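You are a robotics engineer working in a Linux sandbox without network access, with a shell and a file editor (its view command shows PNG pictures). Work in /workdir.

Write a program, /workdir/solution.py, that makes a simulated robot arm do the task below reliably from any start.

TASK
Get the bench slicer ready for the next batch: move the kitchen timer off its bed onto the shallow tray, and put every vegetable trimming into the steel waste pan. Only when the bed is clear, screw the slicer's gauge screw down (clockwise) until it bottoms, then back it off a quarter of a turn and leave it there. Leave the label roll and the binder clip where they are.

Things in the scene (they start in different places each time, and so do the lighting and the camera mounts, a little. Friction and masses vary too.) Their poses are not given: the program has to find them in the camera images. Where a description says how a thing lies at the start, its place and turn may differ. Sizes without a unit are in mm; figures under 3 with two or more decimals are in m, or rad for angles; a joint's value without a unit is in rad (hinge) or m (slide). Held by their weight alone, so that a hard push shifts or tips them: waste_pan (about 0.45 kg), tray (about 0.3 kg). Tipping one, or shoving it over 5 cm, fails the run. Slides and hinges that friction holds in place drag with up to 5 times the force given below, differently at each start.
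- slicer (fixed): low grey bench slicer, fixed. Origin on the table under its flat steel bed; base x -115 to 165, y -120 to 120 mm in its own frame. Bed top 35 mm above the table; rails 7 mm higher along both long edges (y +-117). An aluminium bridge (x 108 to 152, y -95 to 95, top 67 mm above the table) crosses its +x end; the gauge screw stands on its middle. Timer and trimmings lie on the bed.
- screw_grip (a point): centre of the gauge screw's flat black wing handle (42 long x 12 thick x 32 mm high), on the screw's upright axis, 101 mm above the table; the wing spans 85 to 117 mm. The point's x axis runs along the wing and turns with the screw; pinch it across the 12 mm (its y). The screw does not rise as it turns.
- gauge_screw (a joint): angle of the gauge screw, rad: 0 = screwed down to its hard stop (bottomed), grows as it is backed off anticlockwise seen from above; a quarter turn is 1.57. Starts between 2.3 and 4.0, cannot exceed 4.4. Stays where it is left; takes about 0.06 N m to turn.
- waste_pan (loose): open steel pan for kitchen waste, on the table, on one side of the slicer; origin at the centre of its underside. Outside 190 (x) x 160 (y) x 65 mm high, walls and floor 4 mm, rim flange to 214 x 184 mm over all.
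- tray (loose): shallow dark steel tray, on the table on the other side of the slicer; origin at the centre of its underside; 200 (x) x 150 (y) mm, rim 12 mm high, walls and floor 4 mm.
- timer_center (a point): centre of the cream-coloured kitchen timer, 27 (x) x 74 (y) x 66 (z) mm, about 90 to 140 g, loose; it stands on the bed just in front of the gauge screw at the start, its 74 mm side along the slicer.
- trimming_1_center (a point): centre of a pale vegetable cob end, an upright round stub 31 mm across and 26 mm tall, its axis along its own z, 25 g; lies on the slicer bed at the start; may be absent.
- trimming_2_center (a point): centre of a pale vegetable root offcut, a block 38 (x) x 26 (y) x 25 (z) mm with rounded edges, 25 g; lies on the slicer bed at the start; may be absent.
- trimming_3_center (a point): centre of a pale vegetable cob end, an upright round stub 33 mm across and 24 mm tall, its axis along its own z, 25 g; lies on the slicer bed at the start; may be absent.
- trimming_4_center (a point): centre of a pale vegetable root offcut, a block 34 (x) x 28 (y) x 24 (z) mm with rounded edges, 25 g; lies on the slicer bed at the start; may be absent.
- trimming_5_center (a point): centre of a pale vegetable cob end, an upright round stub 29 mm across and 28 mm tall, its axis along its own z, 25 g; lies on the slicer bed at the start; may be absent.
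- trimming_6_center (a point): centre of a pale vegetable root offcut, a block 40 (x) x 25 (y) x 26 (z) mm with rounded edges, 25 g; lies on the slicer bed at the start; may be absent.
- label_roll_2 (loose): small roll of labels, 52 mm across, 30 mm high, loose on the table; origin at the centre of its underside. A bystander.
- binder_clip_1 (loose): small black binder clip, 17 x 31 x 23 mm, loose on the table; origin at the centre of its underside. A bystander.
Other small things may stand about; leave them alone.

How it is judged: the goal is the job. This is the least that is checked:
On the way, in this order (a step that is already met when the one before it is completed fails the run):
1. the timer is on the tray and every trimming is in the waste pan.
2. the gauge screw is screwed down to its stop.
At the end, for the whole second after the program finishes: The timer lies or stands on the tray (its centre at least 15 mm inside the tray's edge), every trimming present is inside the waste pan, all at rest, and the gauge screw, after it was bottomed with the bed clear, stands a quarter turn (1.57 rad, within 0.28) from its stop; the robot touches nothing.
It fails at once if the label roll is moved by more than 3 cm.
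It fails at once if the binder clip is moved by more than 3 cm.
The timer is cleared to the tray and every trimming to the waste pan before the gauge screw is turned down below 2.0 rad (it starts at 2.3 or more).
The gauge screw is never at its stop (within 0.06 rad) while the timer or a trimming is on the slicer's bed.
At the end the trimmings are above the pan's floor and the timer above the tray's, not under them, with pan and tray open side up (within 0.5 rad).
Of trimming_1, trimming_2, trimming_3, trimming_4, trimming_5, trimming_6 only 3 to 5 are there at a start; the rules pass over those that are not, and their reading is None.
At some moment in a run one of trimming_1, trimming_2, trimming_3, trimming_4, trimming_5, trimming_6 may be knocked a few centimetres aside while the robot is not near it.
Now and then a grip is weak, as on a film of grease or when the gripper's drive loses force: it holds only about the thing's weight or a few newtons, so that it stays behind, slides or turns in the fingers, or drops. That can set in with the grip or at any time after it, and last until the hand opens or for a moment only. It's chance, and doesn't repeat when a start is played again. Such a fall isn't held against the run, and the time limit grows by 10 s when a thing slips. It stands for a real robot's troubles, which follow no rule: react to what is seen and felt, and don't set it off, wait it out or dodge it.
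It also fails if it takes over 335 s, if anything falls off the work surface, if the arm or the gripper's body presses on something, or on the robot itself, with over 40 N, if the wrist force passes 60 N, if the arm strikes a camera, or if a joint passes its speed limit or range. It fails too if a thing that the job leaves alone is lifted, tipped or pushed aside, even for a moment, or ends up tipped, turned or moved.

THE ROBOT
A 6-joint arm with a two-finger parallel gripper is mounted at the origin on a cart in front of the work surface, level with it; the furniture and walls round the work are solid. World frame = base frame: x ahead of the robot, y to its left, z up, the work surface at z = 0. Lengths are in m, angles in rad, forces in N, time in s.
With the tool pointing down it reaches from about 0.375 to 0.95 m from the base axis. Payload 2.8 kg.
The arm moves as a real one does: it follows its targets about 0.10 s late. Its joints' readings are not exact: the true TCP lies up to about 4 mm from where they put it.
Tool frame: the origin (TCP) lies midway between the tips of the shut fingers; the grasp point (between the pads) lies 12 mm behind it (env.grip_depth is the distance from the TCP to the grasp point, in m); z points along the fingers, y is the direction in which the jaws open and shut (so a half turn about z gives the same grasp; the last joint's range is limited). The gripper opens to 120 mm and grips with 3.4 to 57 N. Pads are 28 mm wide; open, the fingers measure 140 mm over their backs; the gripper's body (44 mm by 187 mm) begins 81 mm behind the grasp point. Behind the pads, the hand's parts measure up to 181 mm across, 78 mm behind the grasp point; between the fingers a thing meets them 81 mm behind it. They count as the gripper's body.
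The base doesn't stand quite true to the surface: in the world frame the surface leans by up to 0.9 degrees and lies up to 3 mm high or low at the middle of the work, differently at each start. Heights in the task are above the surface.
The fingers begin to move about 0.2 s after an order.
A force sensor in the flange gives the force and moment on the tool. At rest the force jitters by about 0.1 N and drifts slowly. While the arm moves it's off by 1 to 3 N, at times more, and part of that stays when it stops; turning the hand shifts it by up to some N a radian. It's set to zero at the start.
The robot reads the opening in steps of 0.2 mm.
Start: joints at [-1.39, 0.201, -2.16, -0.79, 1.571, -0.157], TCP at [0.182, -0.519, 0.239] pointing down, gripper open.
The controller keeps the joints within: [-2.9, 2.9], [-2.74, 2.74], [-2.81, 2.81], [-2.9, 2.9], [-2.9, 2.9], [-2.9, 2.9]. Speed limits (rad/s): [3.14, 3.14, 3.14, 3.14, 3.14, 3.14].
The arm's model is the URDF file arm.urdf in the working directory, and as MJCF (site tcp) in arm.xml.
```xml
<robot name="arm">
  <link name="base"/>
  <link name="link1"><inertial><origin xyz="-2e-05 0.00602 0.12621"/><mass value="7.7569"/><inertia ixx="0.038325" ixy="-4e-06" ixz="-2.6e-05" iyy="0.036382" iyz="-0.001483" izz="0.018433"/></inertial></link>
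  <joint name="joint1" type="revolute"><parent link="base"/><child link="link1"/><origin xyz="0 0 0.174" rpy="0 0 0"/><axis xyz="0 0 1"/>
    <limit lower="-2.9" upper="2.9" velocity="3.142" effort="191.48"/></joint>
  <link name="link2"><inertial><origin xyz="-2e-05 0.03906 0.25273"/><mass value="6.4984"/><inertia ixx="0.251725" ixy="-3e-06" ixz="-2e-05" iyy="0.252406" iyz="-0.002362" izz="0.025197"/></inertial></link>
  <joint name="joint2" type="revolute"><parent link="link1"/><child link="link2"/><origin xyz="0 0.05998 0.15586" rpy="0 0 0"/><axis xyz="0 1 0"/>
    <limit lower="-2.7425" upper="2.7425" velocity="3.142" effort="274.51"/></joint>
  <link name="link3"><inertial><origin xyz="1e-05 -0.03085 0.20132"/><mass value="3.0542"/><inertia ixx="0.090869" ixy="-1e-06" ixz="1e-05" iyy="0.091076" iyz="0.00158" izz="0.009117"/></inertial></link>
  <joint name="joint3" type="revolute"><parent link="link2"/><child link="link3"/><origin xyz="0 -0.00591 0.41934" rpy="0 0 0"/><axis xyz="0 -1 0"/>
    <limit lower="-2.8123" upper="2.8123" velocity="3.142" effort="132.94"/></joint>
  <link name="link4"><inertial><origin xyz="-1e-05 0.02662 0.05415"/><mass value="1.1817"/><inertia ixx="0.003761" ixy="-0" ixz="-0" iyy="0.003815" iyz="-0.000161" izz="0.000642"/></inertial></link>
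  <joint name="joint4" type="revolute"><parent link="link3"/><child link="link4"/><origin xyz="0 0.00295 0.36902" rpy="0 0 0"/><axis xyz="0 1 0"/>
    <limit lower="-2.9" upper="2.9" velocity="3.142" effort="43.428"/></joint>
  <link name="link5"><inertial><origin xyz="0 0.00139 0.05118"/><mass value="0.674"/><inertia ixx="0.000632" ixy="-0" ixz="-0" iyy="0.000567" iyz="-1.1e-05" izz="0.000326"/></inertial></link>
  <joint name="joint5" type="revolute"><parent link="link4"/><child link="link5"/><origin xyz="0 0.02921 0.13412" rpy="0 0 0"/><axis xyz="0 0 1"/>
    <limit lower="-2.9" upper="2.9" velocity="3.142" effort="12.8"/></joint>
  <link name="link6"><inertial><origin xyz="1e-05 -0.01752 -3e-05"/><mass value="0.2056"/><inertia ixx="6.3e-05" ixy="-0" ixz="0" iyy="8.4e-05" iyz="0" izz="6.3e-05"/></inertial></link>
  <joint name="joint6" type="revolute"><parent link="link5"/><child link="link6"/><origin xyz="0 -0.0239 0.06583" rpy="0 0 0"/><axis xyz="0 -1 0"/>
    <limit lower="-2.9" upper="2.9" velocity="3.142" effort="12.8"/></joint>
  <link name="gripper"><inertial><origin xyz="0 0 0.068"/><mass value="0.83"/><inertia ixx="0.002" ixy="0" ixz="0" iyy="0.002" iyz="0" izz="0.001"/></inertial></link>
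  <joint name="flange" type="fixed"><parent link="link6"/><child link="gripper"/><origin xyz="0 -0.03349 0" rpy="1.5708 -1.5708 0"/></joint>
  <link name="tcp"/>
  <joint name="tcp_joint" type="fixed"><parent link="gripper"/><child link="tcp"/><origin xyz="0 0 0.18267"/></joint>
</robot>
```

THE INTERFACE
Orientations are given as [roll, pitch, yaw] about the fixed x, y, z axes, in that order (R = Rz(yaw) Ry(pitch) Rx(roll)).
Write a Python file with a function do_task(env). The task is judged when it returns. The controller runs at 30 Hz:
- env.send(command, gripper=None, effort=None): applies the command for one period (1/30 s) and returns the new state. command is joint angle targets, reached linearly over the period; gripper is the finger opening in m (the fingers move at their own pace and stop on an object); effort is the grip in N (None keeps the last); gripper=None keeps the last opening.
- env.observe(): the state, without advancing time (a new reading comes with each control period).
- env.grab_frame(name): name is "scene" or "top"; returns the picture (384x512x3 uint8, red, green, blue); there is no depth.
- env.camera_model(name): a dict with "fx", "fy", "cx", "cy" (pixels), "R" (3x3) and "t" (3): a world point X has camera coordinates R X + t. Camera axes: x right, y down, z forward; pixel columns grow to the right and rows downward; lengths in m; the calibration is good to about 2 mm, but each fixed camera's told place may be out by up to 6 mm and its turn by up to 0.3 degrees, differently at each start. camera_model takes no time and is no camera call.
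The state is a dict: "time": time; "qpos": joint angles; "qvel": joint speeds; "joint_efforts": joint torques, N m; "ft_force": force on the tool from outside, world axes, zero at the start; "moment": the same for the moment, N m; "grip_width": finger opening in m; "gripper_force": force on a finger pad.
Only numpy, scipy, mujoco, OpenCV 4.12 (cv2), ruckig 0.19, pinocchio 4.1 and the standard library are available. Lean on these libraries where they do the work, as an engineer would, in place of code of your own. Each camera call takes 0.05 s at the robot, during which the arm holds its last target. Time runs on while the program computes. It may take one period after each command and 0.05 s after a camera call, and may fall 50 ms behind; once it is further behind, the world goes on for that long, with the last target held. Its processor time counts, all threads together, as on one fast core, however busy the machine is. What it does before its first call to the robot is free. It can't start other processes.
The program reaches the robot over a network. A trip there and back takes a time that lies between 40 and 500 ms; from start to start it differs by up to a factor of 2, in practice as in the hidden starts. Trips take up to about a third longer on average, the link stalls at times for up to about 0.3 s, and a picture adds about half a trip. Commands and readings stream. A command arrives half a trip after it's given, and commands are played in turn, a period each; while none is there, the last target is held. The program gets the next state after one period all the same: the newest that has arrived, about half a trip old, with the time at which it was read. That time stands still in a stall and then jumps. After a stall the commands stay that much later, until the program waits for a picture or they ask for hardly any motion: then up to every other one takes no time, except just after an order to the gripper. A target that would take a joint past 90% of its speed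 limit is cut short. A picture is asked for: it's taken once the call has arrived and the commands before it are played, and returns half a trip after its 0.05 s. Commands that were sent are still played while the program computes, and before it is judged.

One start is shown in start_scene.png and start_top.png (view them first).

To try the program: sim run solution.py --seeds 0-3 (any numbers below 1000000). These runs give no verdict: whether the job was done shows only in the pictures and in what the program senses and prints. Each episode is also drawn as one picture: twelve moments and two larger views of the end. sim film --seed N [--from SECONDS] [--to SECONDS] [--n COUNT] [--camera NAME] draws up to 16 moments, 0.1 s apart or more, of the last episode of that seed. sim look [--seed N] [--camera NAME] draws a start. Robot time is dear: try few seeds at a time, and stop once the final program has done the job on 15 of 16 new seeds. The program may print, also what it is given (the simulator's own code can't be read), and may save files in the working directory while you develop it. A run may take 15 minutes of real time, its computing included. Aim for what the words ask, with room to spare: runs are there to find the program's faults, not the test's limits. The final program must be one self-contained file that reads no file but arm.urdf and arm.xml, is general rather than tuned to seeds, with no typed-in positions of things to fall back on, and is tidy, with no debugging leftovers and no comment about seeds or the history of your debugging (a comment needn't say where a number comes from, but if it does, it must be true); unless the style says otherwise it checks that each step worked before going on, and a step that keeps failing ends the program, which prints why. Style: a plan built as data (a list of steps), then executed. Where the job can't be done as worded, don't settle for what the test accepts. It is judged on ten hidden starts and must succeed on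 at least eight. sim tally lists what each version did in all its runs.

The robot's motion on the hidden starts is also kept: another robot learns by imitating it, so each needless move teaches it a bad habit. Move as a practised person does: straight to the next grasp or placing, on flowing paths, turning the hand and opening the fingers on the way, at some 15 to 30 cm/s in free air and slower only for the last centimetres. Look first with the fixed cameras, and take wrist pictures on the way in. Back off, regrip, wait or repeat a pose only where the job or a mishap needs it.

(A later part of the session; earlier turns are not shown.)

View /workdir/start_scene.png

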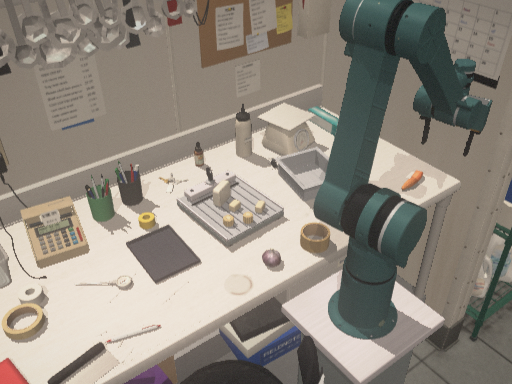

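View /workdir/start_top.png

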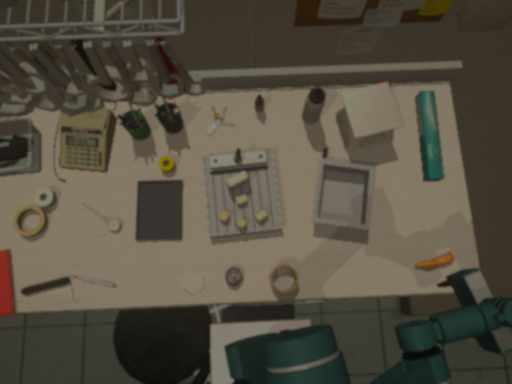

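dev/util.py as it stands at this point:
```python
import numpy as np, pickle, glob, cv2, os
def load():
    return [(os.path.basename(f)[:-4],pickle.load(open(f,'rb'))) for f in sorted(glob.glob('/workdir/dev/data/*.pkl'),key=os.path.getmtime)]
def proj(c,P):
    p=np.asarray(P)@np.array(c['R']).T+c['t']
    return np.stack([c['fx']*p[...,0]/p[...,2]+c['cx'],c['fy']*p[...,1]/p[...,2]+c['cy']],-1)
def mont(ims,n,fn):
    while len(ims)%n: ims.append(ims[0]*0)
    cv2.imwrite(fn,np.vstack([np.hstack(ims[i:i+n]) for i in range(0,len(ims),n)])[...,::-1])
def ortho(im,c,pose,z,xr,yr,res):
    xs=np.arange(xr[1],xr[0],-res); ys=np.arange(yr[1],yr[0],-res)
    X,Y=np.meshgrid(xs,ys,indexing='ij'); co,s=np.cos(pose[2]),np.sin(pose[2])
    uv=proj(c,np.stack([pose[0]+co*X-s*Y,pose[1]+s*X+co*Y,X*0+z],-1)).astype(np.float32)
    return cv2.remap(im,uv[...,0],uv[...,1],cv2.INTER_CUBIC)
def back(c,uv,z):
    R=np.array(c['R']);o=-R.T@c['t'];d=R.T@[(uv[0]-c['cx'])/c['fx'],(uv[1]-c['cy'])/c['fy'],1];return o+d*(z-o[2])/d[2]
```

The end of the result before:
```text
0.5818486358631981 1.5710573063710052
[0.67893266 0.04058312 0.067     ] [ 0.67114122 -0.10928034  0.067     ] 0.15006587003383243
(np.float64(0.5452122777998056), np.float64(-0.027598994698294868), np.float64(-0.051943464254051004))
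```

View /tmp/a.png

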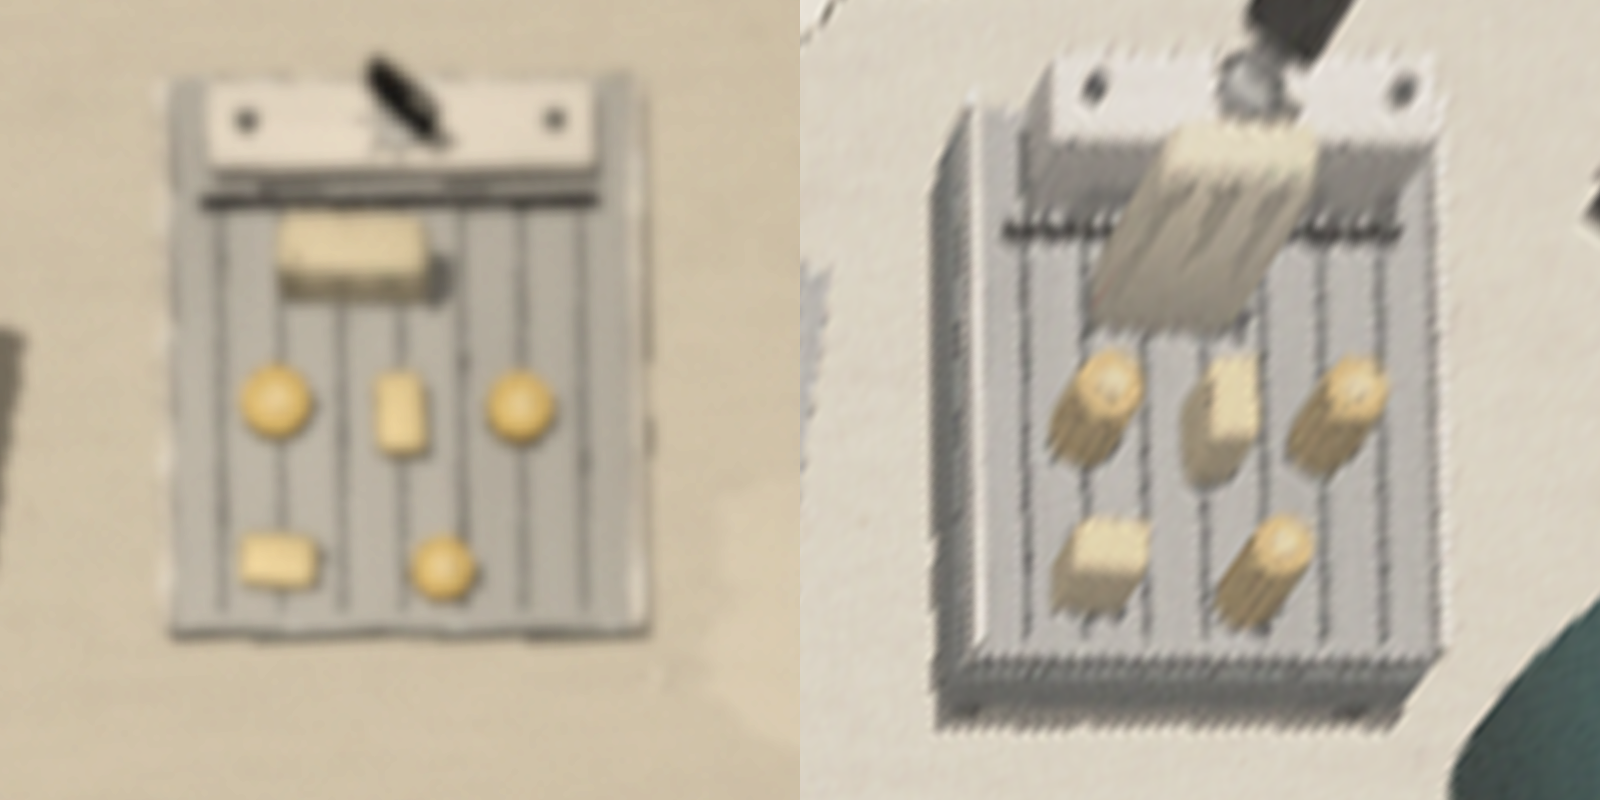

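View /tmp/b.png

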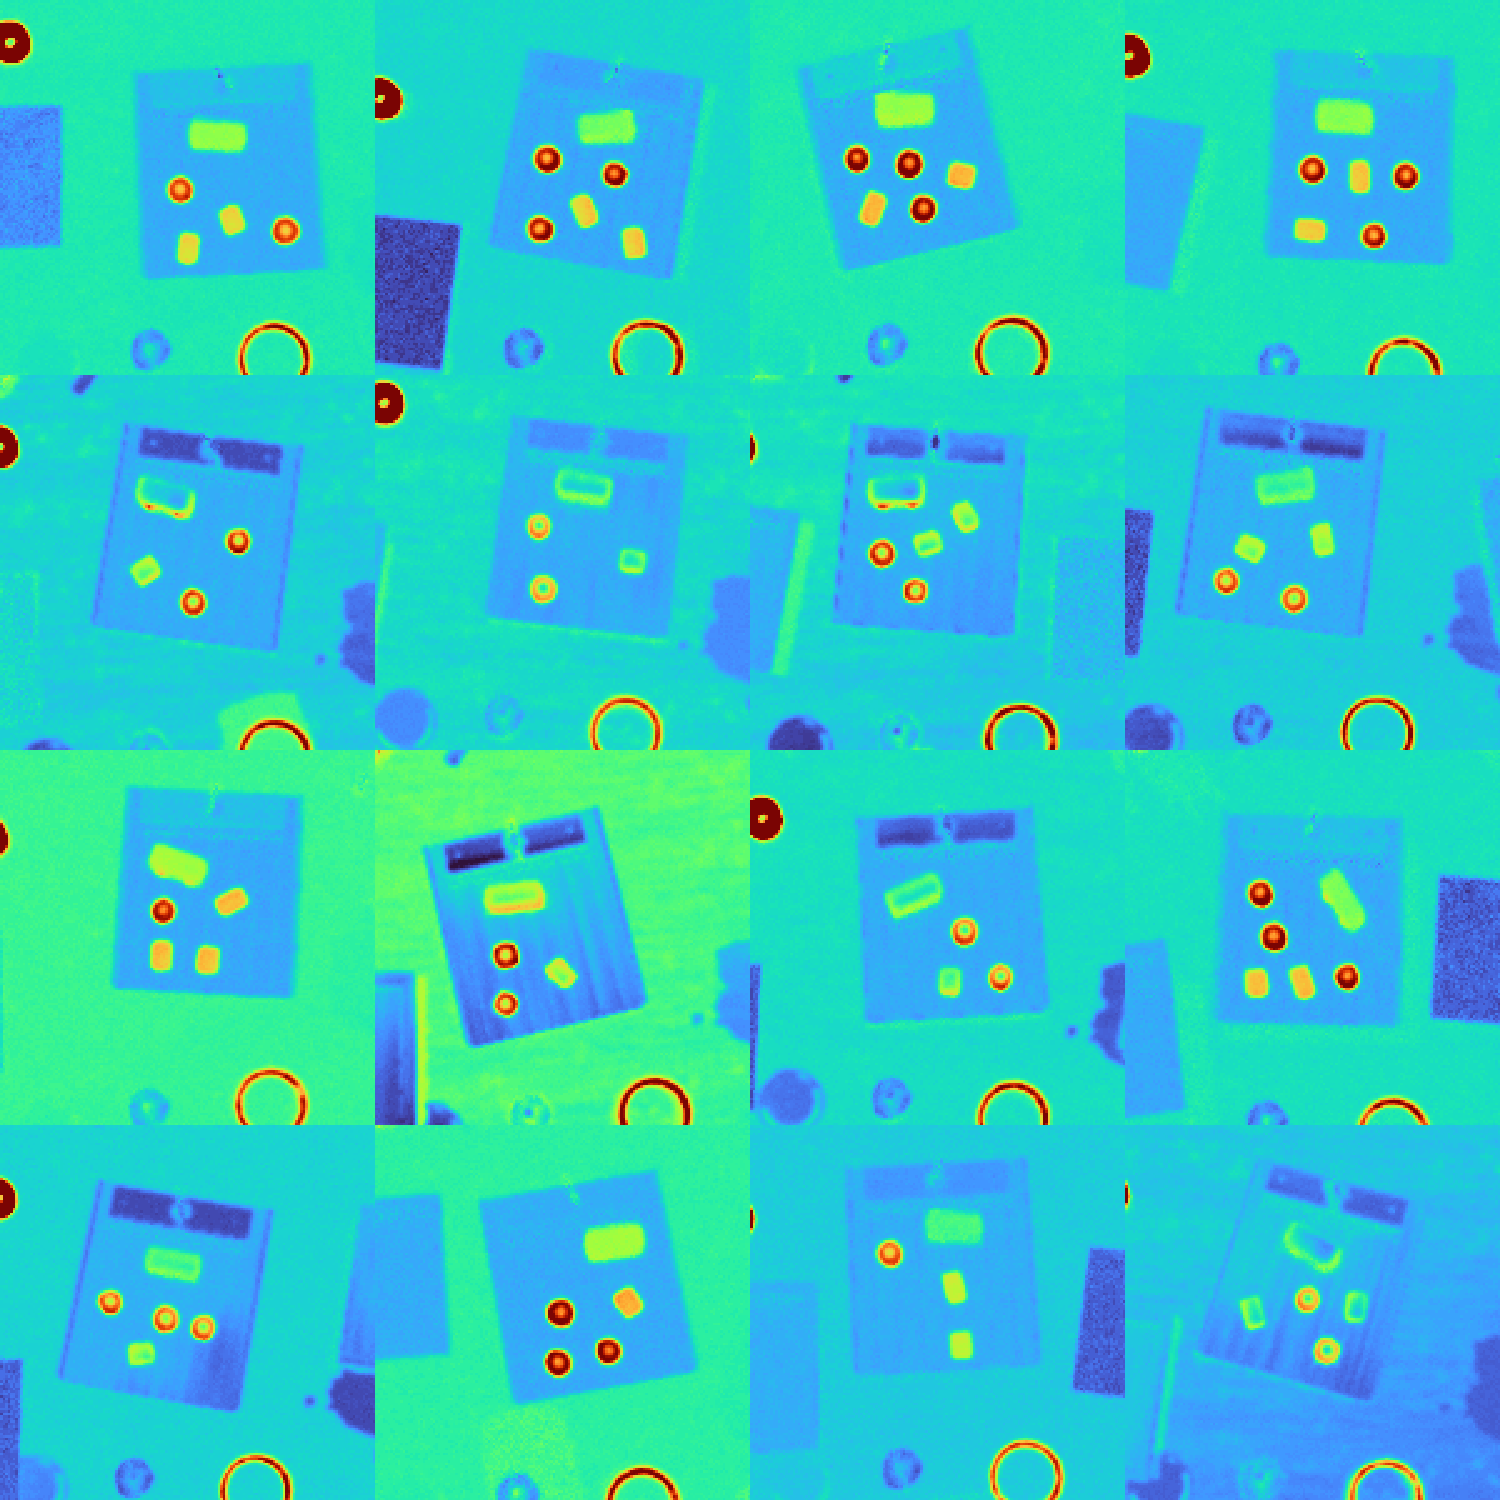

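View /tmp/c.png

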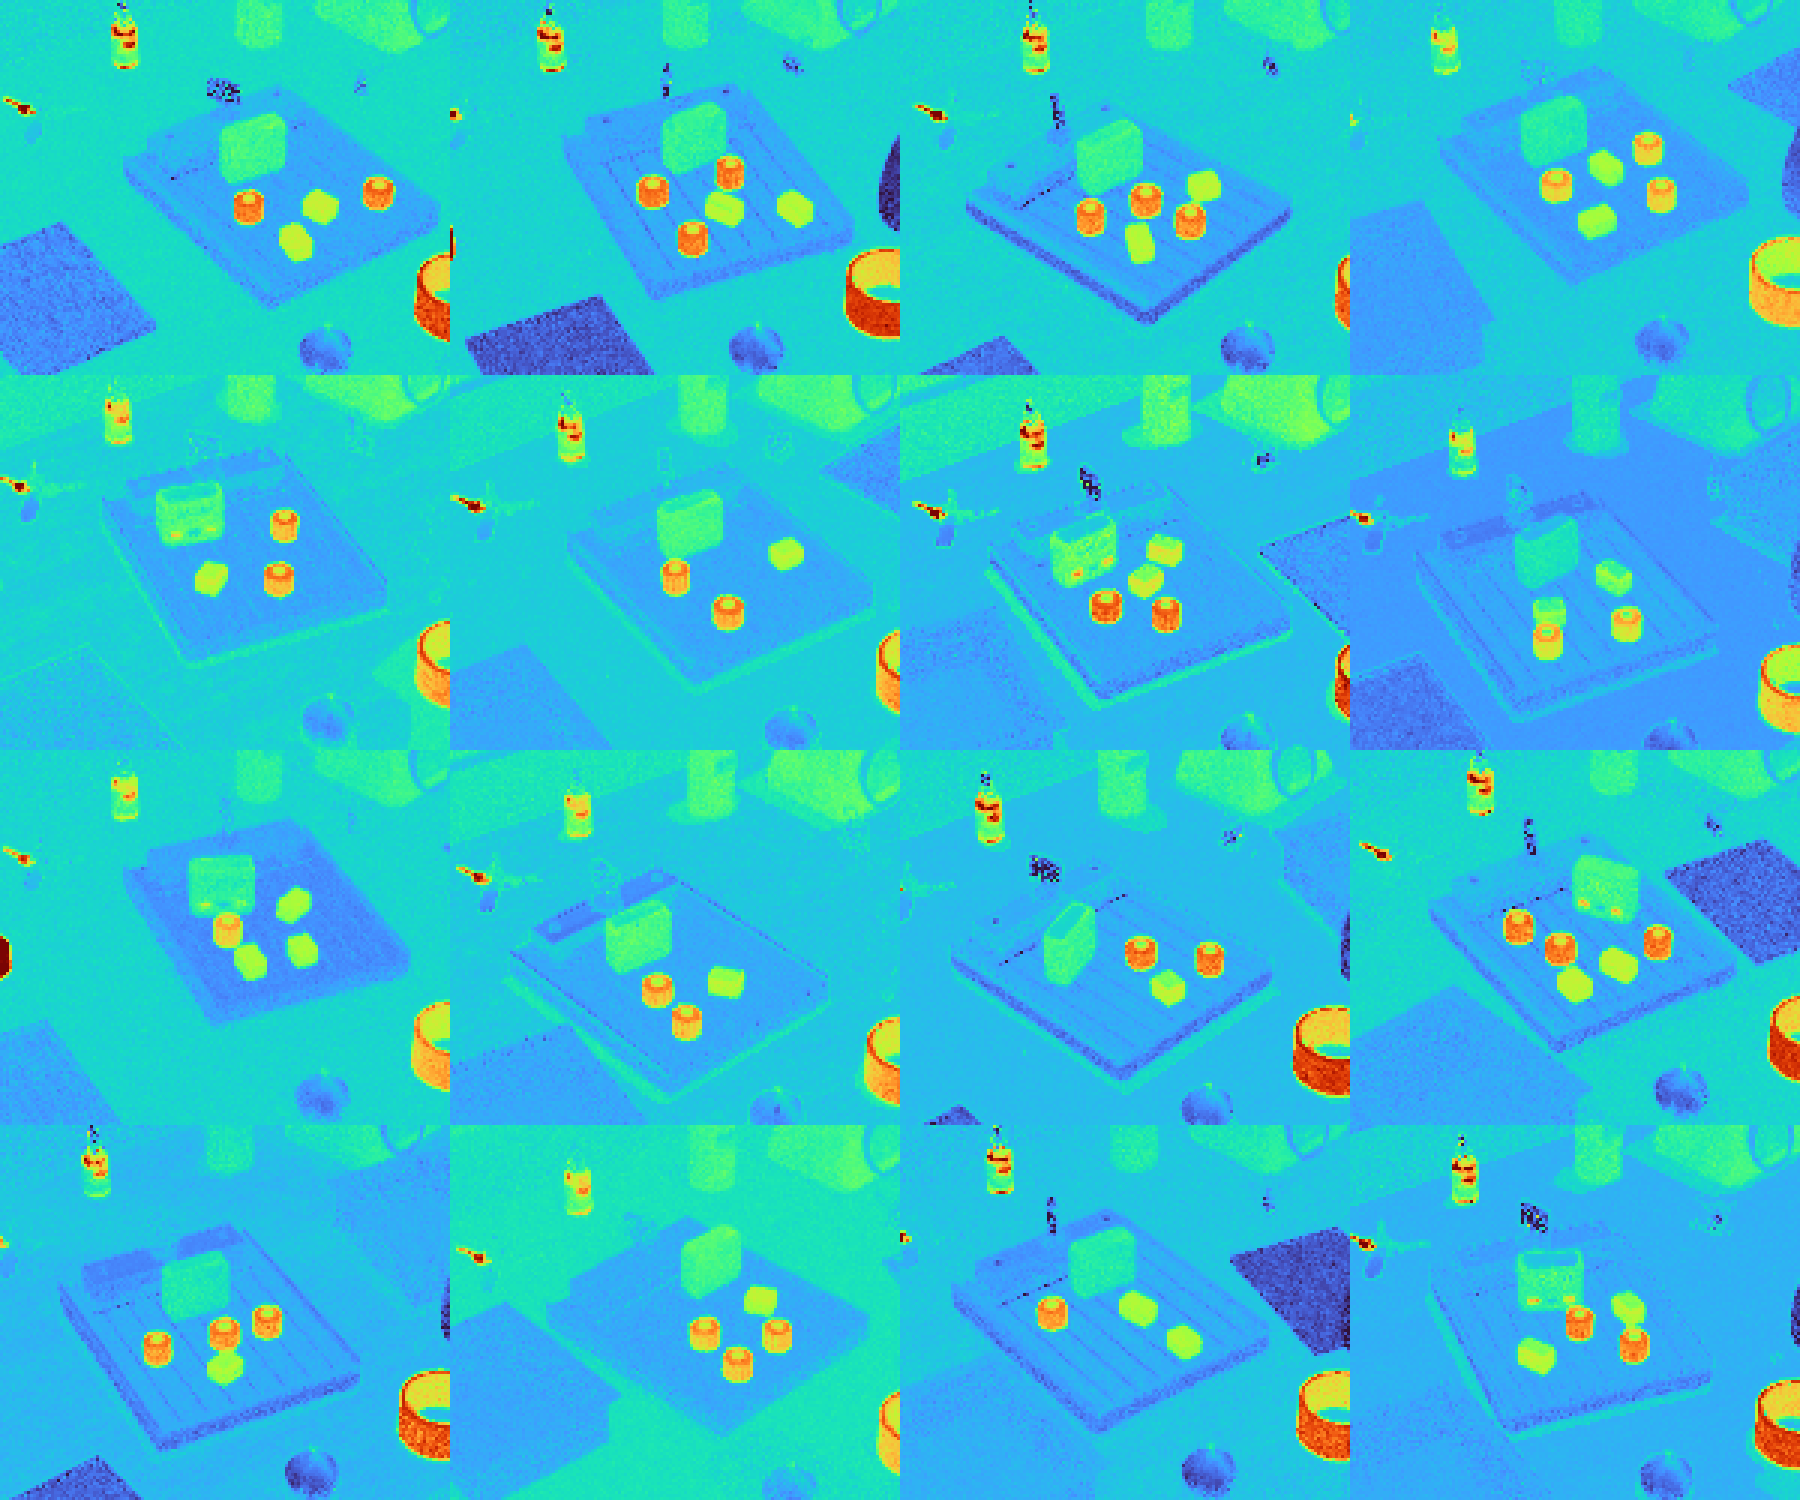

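```bash
cd /workdir; mkdir -p dev/hand; cat > dev/probe.py <<'E'
import numpy as np, pickle, hashlib, mujoco
from scipy.spatial.transform import Rotation as Ro
m=mujoco.MjModel.from_xml_path('arm.xml'); dd=mujoco.MjData(m)
def fk(q):
    dd.qpos[:]=q; mujoco.mj_kinematics(m,dd); mujoco.mj_comPos(m,dd); return dd.site_xpos[0].copy(),dd.site_xmat[0].reshape(3,3).copy()
def ik(p,q):
    q=q.copy();Rt=Ro.from_euler('xyz',[np.pi,0,p[3]]).as_matrix();J=np.zeros((6,6))
    for i in range(4):
        x,R=fk(q);mujoco.mj_jacSite(m,dd,J[:3],J[3:],0)
        q+=np.linalg.solve(J,np.r_[p[:3]-x,Ro.from_matrix(Rt@R.T).as_rotvec()])
    return q
def do_task(env):
    d={'cam':{n:env.camera_model(n) for n in('top','scene')},'shots':[],'log':[]}
    q=env.observe()['qpos'].copy();x,R=fk(q);p=np.r_[x,np.arctan2(R[1,0],R[0,0])];print(p)
    def shot():
        s={n:env.grab_frame(n) for n in('scene','top')};s['st']=env.observe();s['p']=p.copy();d['shots'].append(s)
    shot()
    y0=np.pi*np.round((p[3]+1.39)/np.pi)
    for t,g in (([.63,0,.15,y0],.12),([.63,0,.15,y0+1.2*np.sign(p[3]+1.39-y0)],.06),([.52,.33,.13,y0],.08)):
        t=np.array(t);n=int(30*(np.linalg.norm((t-p)[:3])/.25+1))
        for i in range(n+8):
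            u=min(1,(i+1)/n);c=p+(t-p)*u**3*(10-15*u+6*u*u);q=ik(c,q);s=env.send(q,g);d['log'].append((c,q,s))
        p=t;shot();s=env.observe();print(np.round(q,2),np.round((fk(s['qpos'])[0]-p[:3])*1e3,1),np.round(s['qpos']-q,4),s['ft_force'].round(1),s['moment'].round(2))
    h=hashlib.md5(np.array(d['cam']['top']['t']).tobytes()).hexdigest()[:6]
    pickle.dump(d,open('/workdir/dev/hand/%s.pkl'%h,'wb'))
E
sim run dev/probe.py --seeds 3-4; cd dev; python3 -c "
from util import *
ims=[]
for f in glob.glob('hand/*'):
  d=pickle.load(open(f,'rb'))
  for n in ('scene','top'):
    for s in d['shots']:
      u,v=proj(d['cam'][n],s['p'][:3]+[0,0,.05])
      ims.append(cv2.convertScaleAbs(cv2.resize(cv2.getRectSubPix(s[n],(111,111),(round(u),round(v))),None,fx=4,fy=4,interpolation=cv2.INTER_CUBIC),alpha=1.7 if n=='top' else 1))
mont(ims,4,'/tmp/a.png')
mont([s[n] for n in ('scene','top') for s in d['shots'][1:]],3,'/tmp/b.png')
"
```

View /tmp/a.png

View /tmp/b.png

```text
seed 3: ran (10.94 s)
  peaks (forces smoothed over 0.04 s; joint_speed as a share of its limit): {'wrist_N': 2.49, 'joint_speed': 0.69}
  printed:
    [ 0.18204659 -0.51718232  0.23479329 -1.23290931]
    [-0.14  0.53 -2.   -0.96  1.57 -0.14] [-0.  0. -0.] [-0.      0.     -0.     -0.      0.0001 -0.    ] [-1.9 -0.2 -0. ] [-0.    0.02 -0.01]
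    [-0.14  0.53 -2.   -0.96  1.57 -1.34] [-0.  0. -0.] [ 0.      0.     -0.     -0.      0.0001 -0.    ] [-2.1 -0.9 -0.1] [-0.01  0.03  0.01]
    [ 0.43  0.55 -2.05 -1.03  1.57  0.43] [ 0.  -0.1 -0. ] [-0.0002 -0.     -0.0001 -0.0001  0.     -0.    ] [-1.2 -0.4 -0.6] [ 0.01  0.02 -0.01]
seed 4: ran (10.8 s)
  peaks (forces smoothed over 0.04 s; joint_speed as a share of its limit): {'wrist_N': 0.94, 'joint_speed': 0.69}
  printed:
    [ 0.18144476 -0.51455151  0.23444624 -1.23307095]
    [-0.14  0.53 -2.   -0.96  1.57 -0.14] [-0.2  0.2 -0.3] [ 0.0003  0.0003 -0.0002 -0.      0.     -0.    ] [ 3.  -0.7  0.6] [-0.01 -0.06  0.03]
    [-0.14  0.53 -2.   -0.96  1.57 -1.34] [-0.1  0.2 -0.4] [ 0.0004  0.0006 -0.0001 -0.0001 -0.     -0.    ] [4.5 0.8 0.4] [ 0.03 -0.15  0.05]
    [ 0.43  0.55 -2.05 -1.03  1.57  0.43] [ 0.1 -0.1  0. ] [-0.0003 -0.     -0.     -0.0002  0.     -0.    ] [ 3.1 -1.4  0.7] [-0.04 -0.07  0.02]
seed 3 drawn, picture: /workdir/pics/film_18_3.png
seed 4 drawn, picture: /workdir/pics/film_18_4.png
2 run
```

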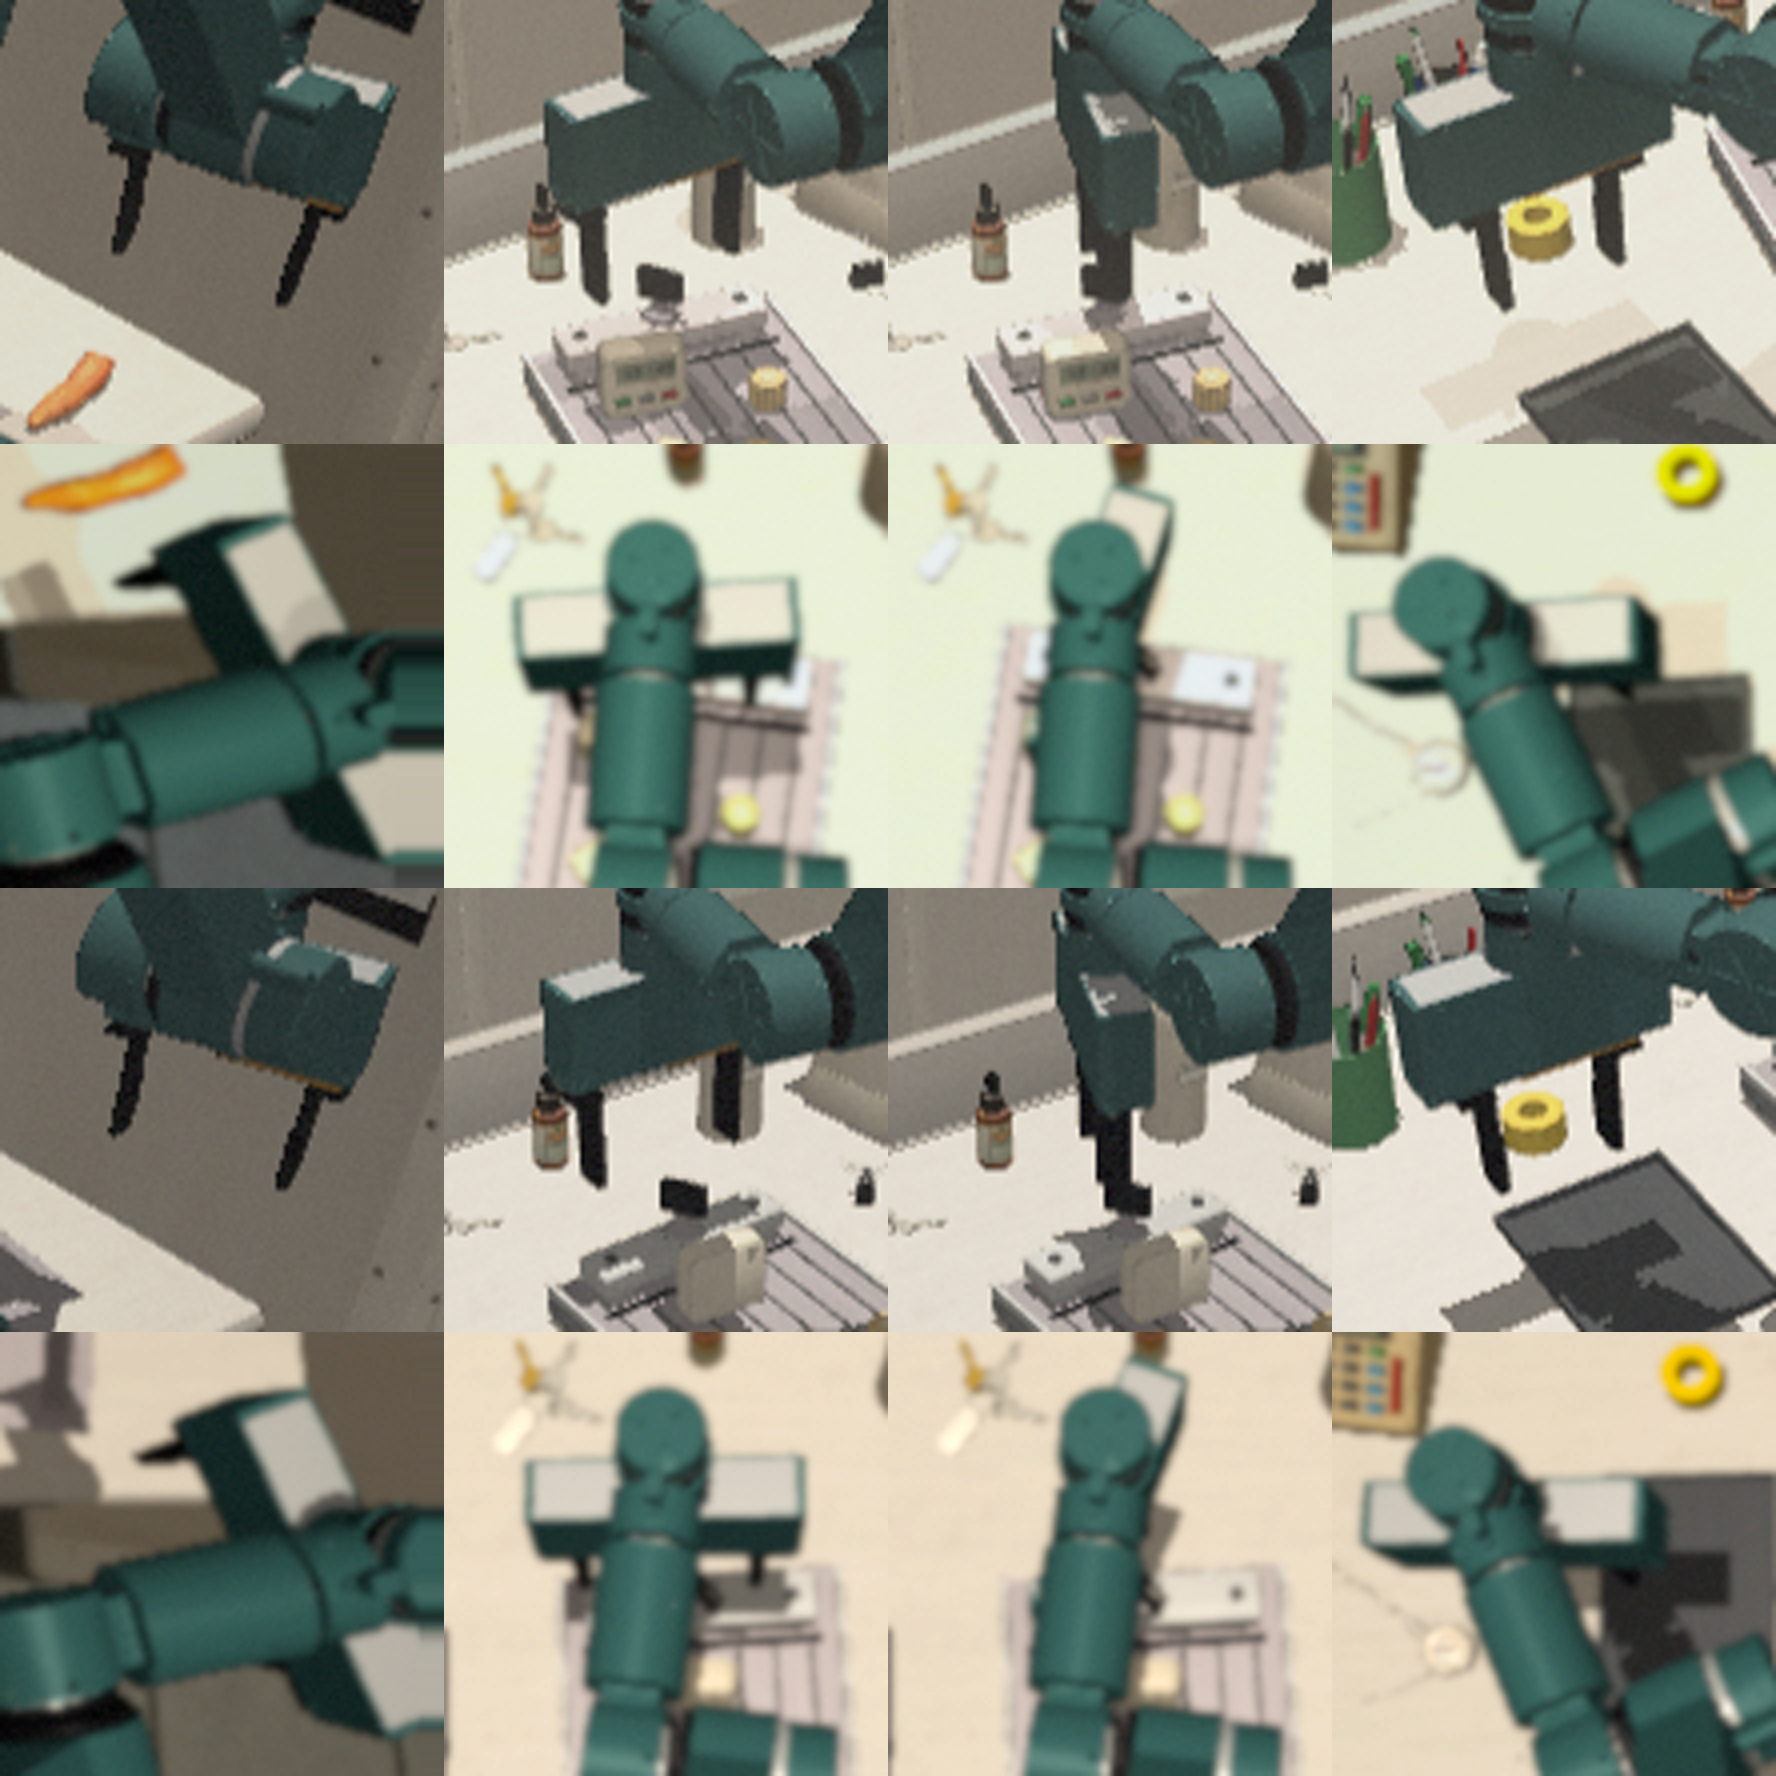

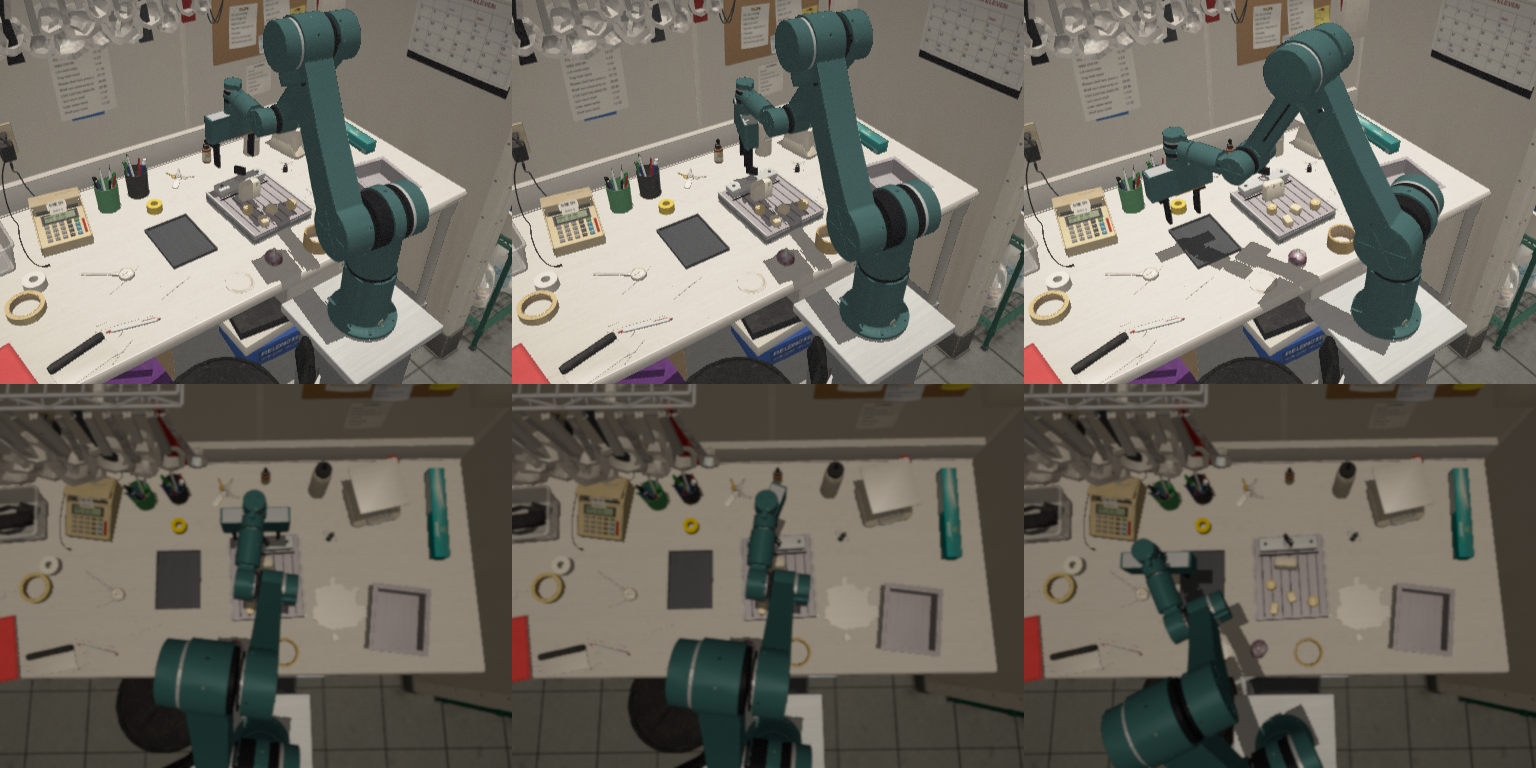

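```bash
cd /workdir/dev; cat > fit_hand.py <<'E'
from util import *
from scipy.optimize import least_squares
from scipy.special import expit
def cover(uv,U,V,s):
    h=uv[cv2.convexHull(uv.astype(np.float32),returnPoints=False)[:,0]];e=np.roll(h,-1,0)-h;n=np.c_[e[:,1],-e[:,0]];n/=np.linalg.norm(n,axis=1)[:,None]+1e-9
    return expit(-(U[...,None]*n[:,0]+V[...,None]*n[:,1]-(n*h).sum(1)).max(-1)/s)
def W(p,P):
    c,s=np.cos(p[3]),np.sin(p[3]);return np.array(P)@np.array([[c,s,0],[-s,c,0],[0,0,1]])+p[:3]
def fing(w,sg,g):
    return [(sx*hx,sg*(w/2+t),z) for sx in(-1,1) for z,hx,th in((0,g[0],g[1]),(g[4],g[2],g[3]),(.09,g[2],g[3])) for t in(0,th)]
S=[(d['cam'],s,d['shots'][0 if i else 1]) for d in [pickle.load(open(f,'rb')) for f in sorted(glob.glob('hand/*'))] for i,s in enumerate(d['shots'])]
def res(x):
    g=x[:5]/1e3;r=[]
    for k,(c,s,b) in enumerate(S):
        c=c['scene'];w=s['st']['grip_width'];u,v=proj(c,s['p'][:3]).astype(int)
        U,V=np.meshgrid(np.arange(u-35,min(512,u+35)),np.arange(v-30,v+20))
        a=np.max([cover(proj(c,W(s['p'],fing(w,sg,g)))+x[5+2*k:7+2*k],U,V,.3) for sg in(-1,1)],0)
        m=np.max([cover(proj(c,W(s['p'],[(i*.022,sg*(w/2+.005)+j*.016,z) for i in(-1,1) for j in(-1,1) for z in(-.012,.04)])),U,V,.3) for sg in(-1,1)],0)>.5
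        I=s['scene'][V,U,1].astype(float);B=b['scene'][V,U,1]
        r.append((I-(a*np.percentile(I[m],8)+(1-a)*B))[m])
    return np.concatenate(r)
o=least_squares(res,np.r_[13,5,14,10,25,np.zeros(16)+.1],loss='soft_l1',f_scale=20,diff_step=1e-2);print(o.x[:5].round(1));sh=o.x[5:].reshape(-1,2);print(sh.round(2))
ims=[]
for k in (1,3,5):
  c,s,b=S[k]
  for n in('scene','top'):
    u,v=proj(c[n],s['p'][:3]+[0,0,.1]).astype(int);im=cv2.resize(s[n][v-45:v+45,u-50:u+50],None,fx=8,fy=8,interpolation=cv2.INTER_CUBIC);im=cv2.convertScaleAbs(im,alpha=1.6)
    def dr(P,col):
        uv=(proj(c[n],W(s['p'],P))+(sh[k] if n=='scene' else 0)-[u-50,v-45]+.5)*8;cv2.polylines(im,[cv2.convexHull(uv.astype(np.int32))],True,col)
    for sg in(-1,1): dr(fing(s['st']['grip_width'],sg,o.x[:5]/1e3),(255,0,0))
    for z in(.0925,.165): dr([(i*.022,j*.0935,z) for i in(-1,1) for j in(-1,1)],(255,255,0))
    ims.append(im)
mont(ims[::2]+ims[1::2],3,'/tmp/a.png')
E
python3 fit_hand.py
```

View /tmp/a.png

```text
[13.1  9.6 13.1 10.6 24.5]
[[-0.91 -1.12]
 [-1.33 -0.26]
 [-1.37 -0.04]
 [-1.04  0.34]
 [-1.55 -2.32]
 [-1.79 -1.62]
 [-1.61 -1.52]
 [-1.57 -1.31]]
```

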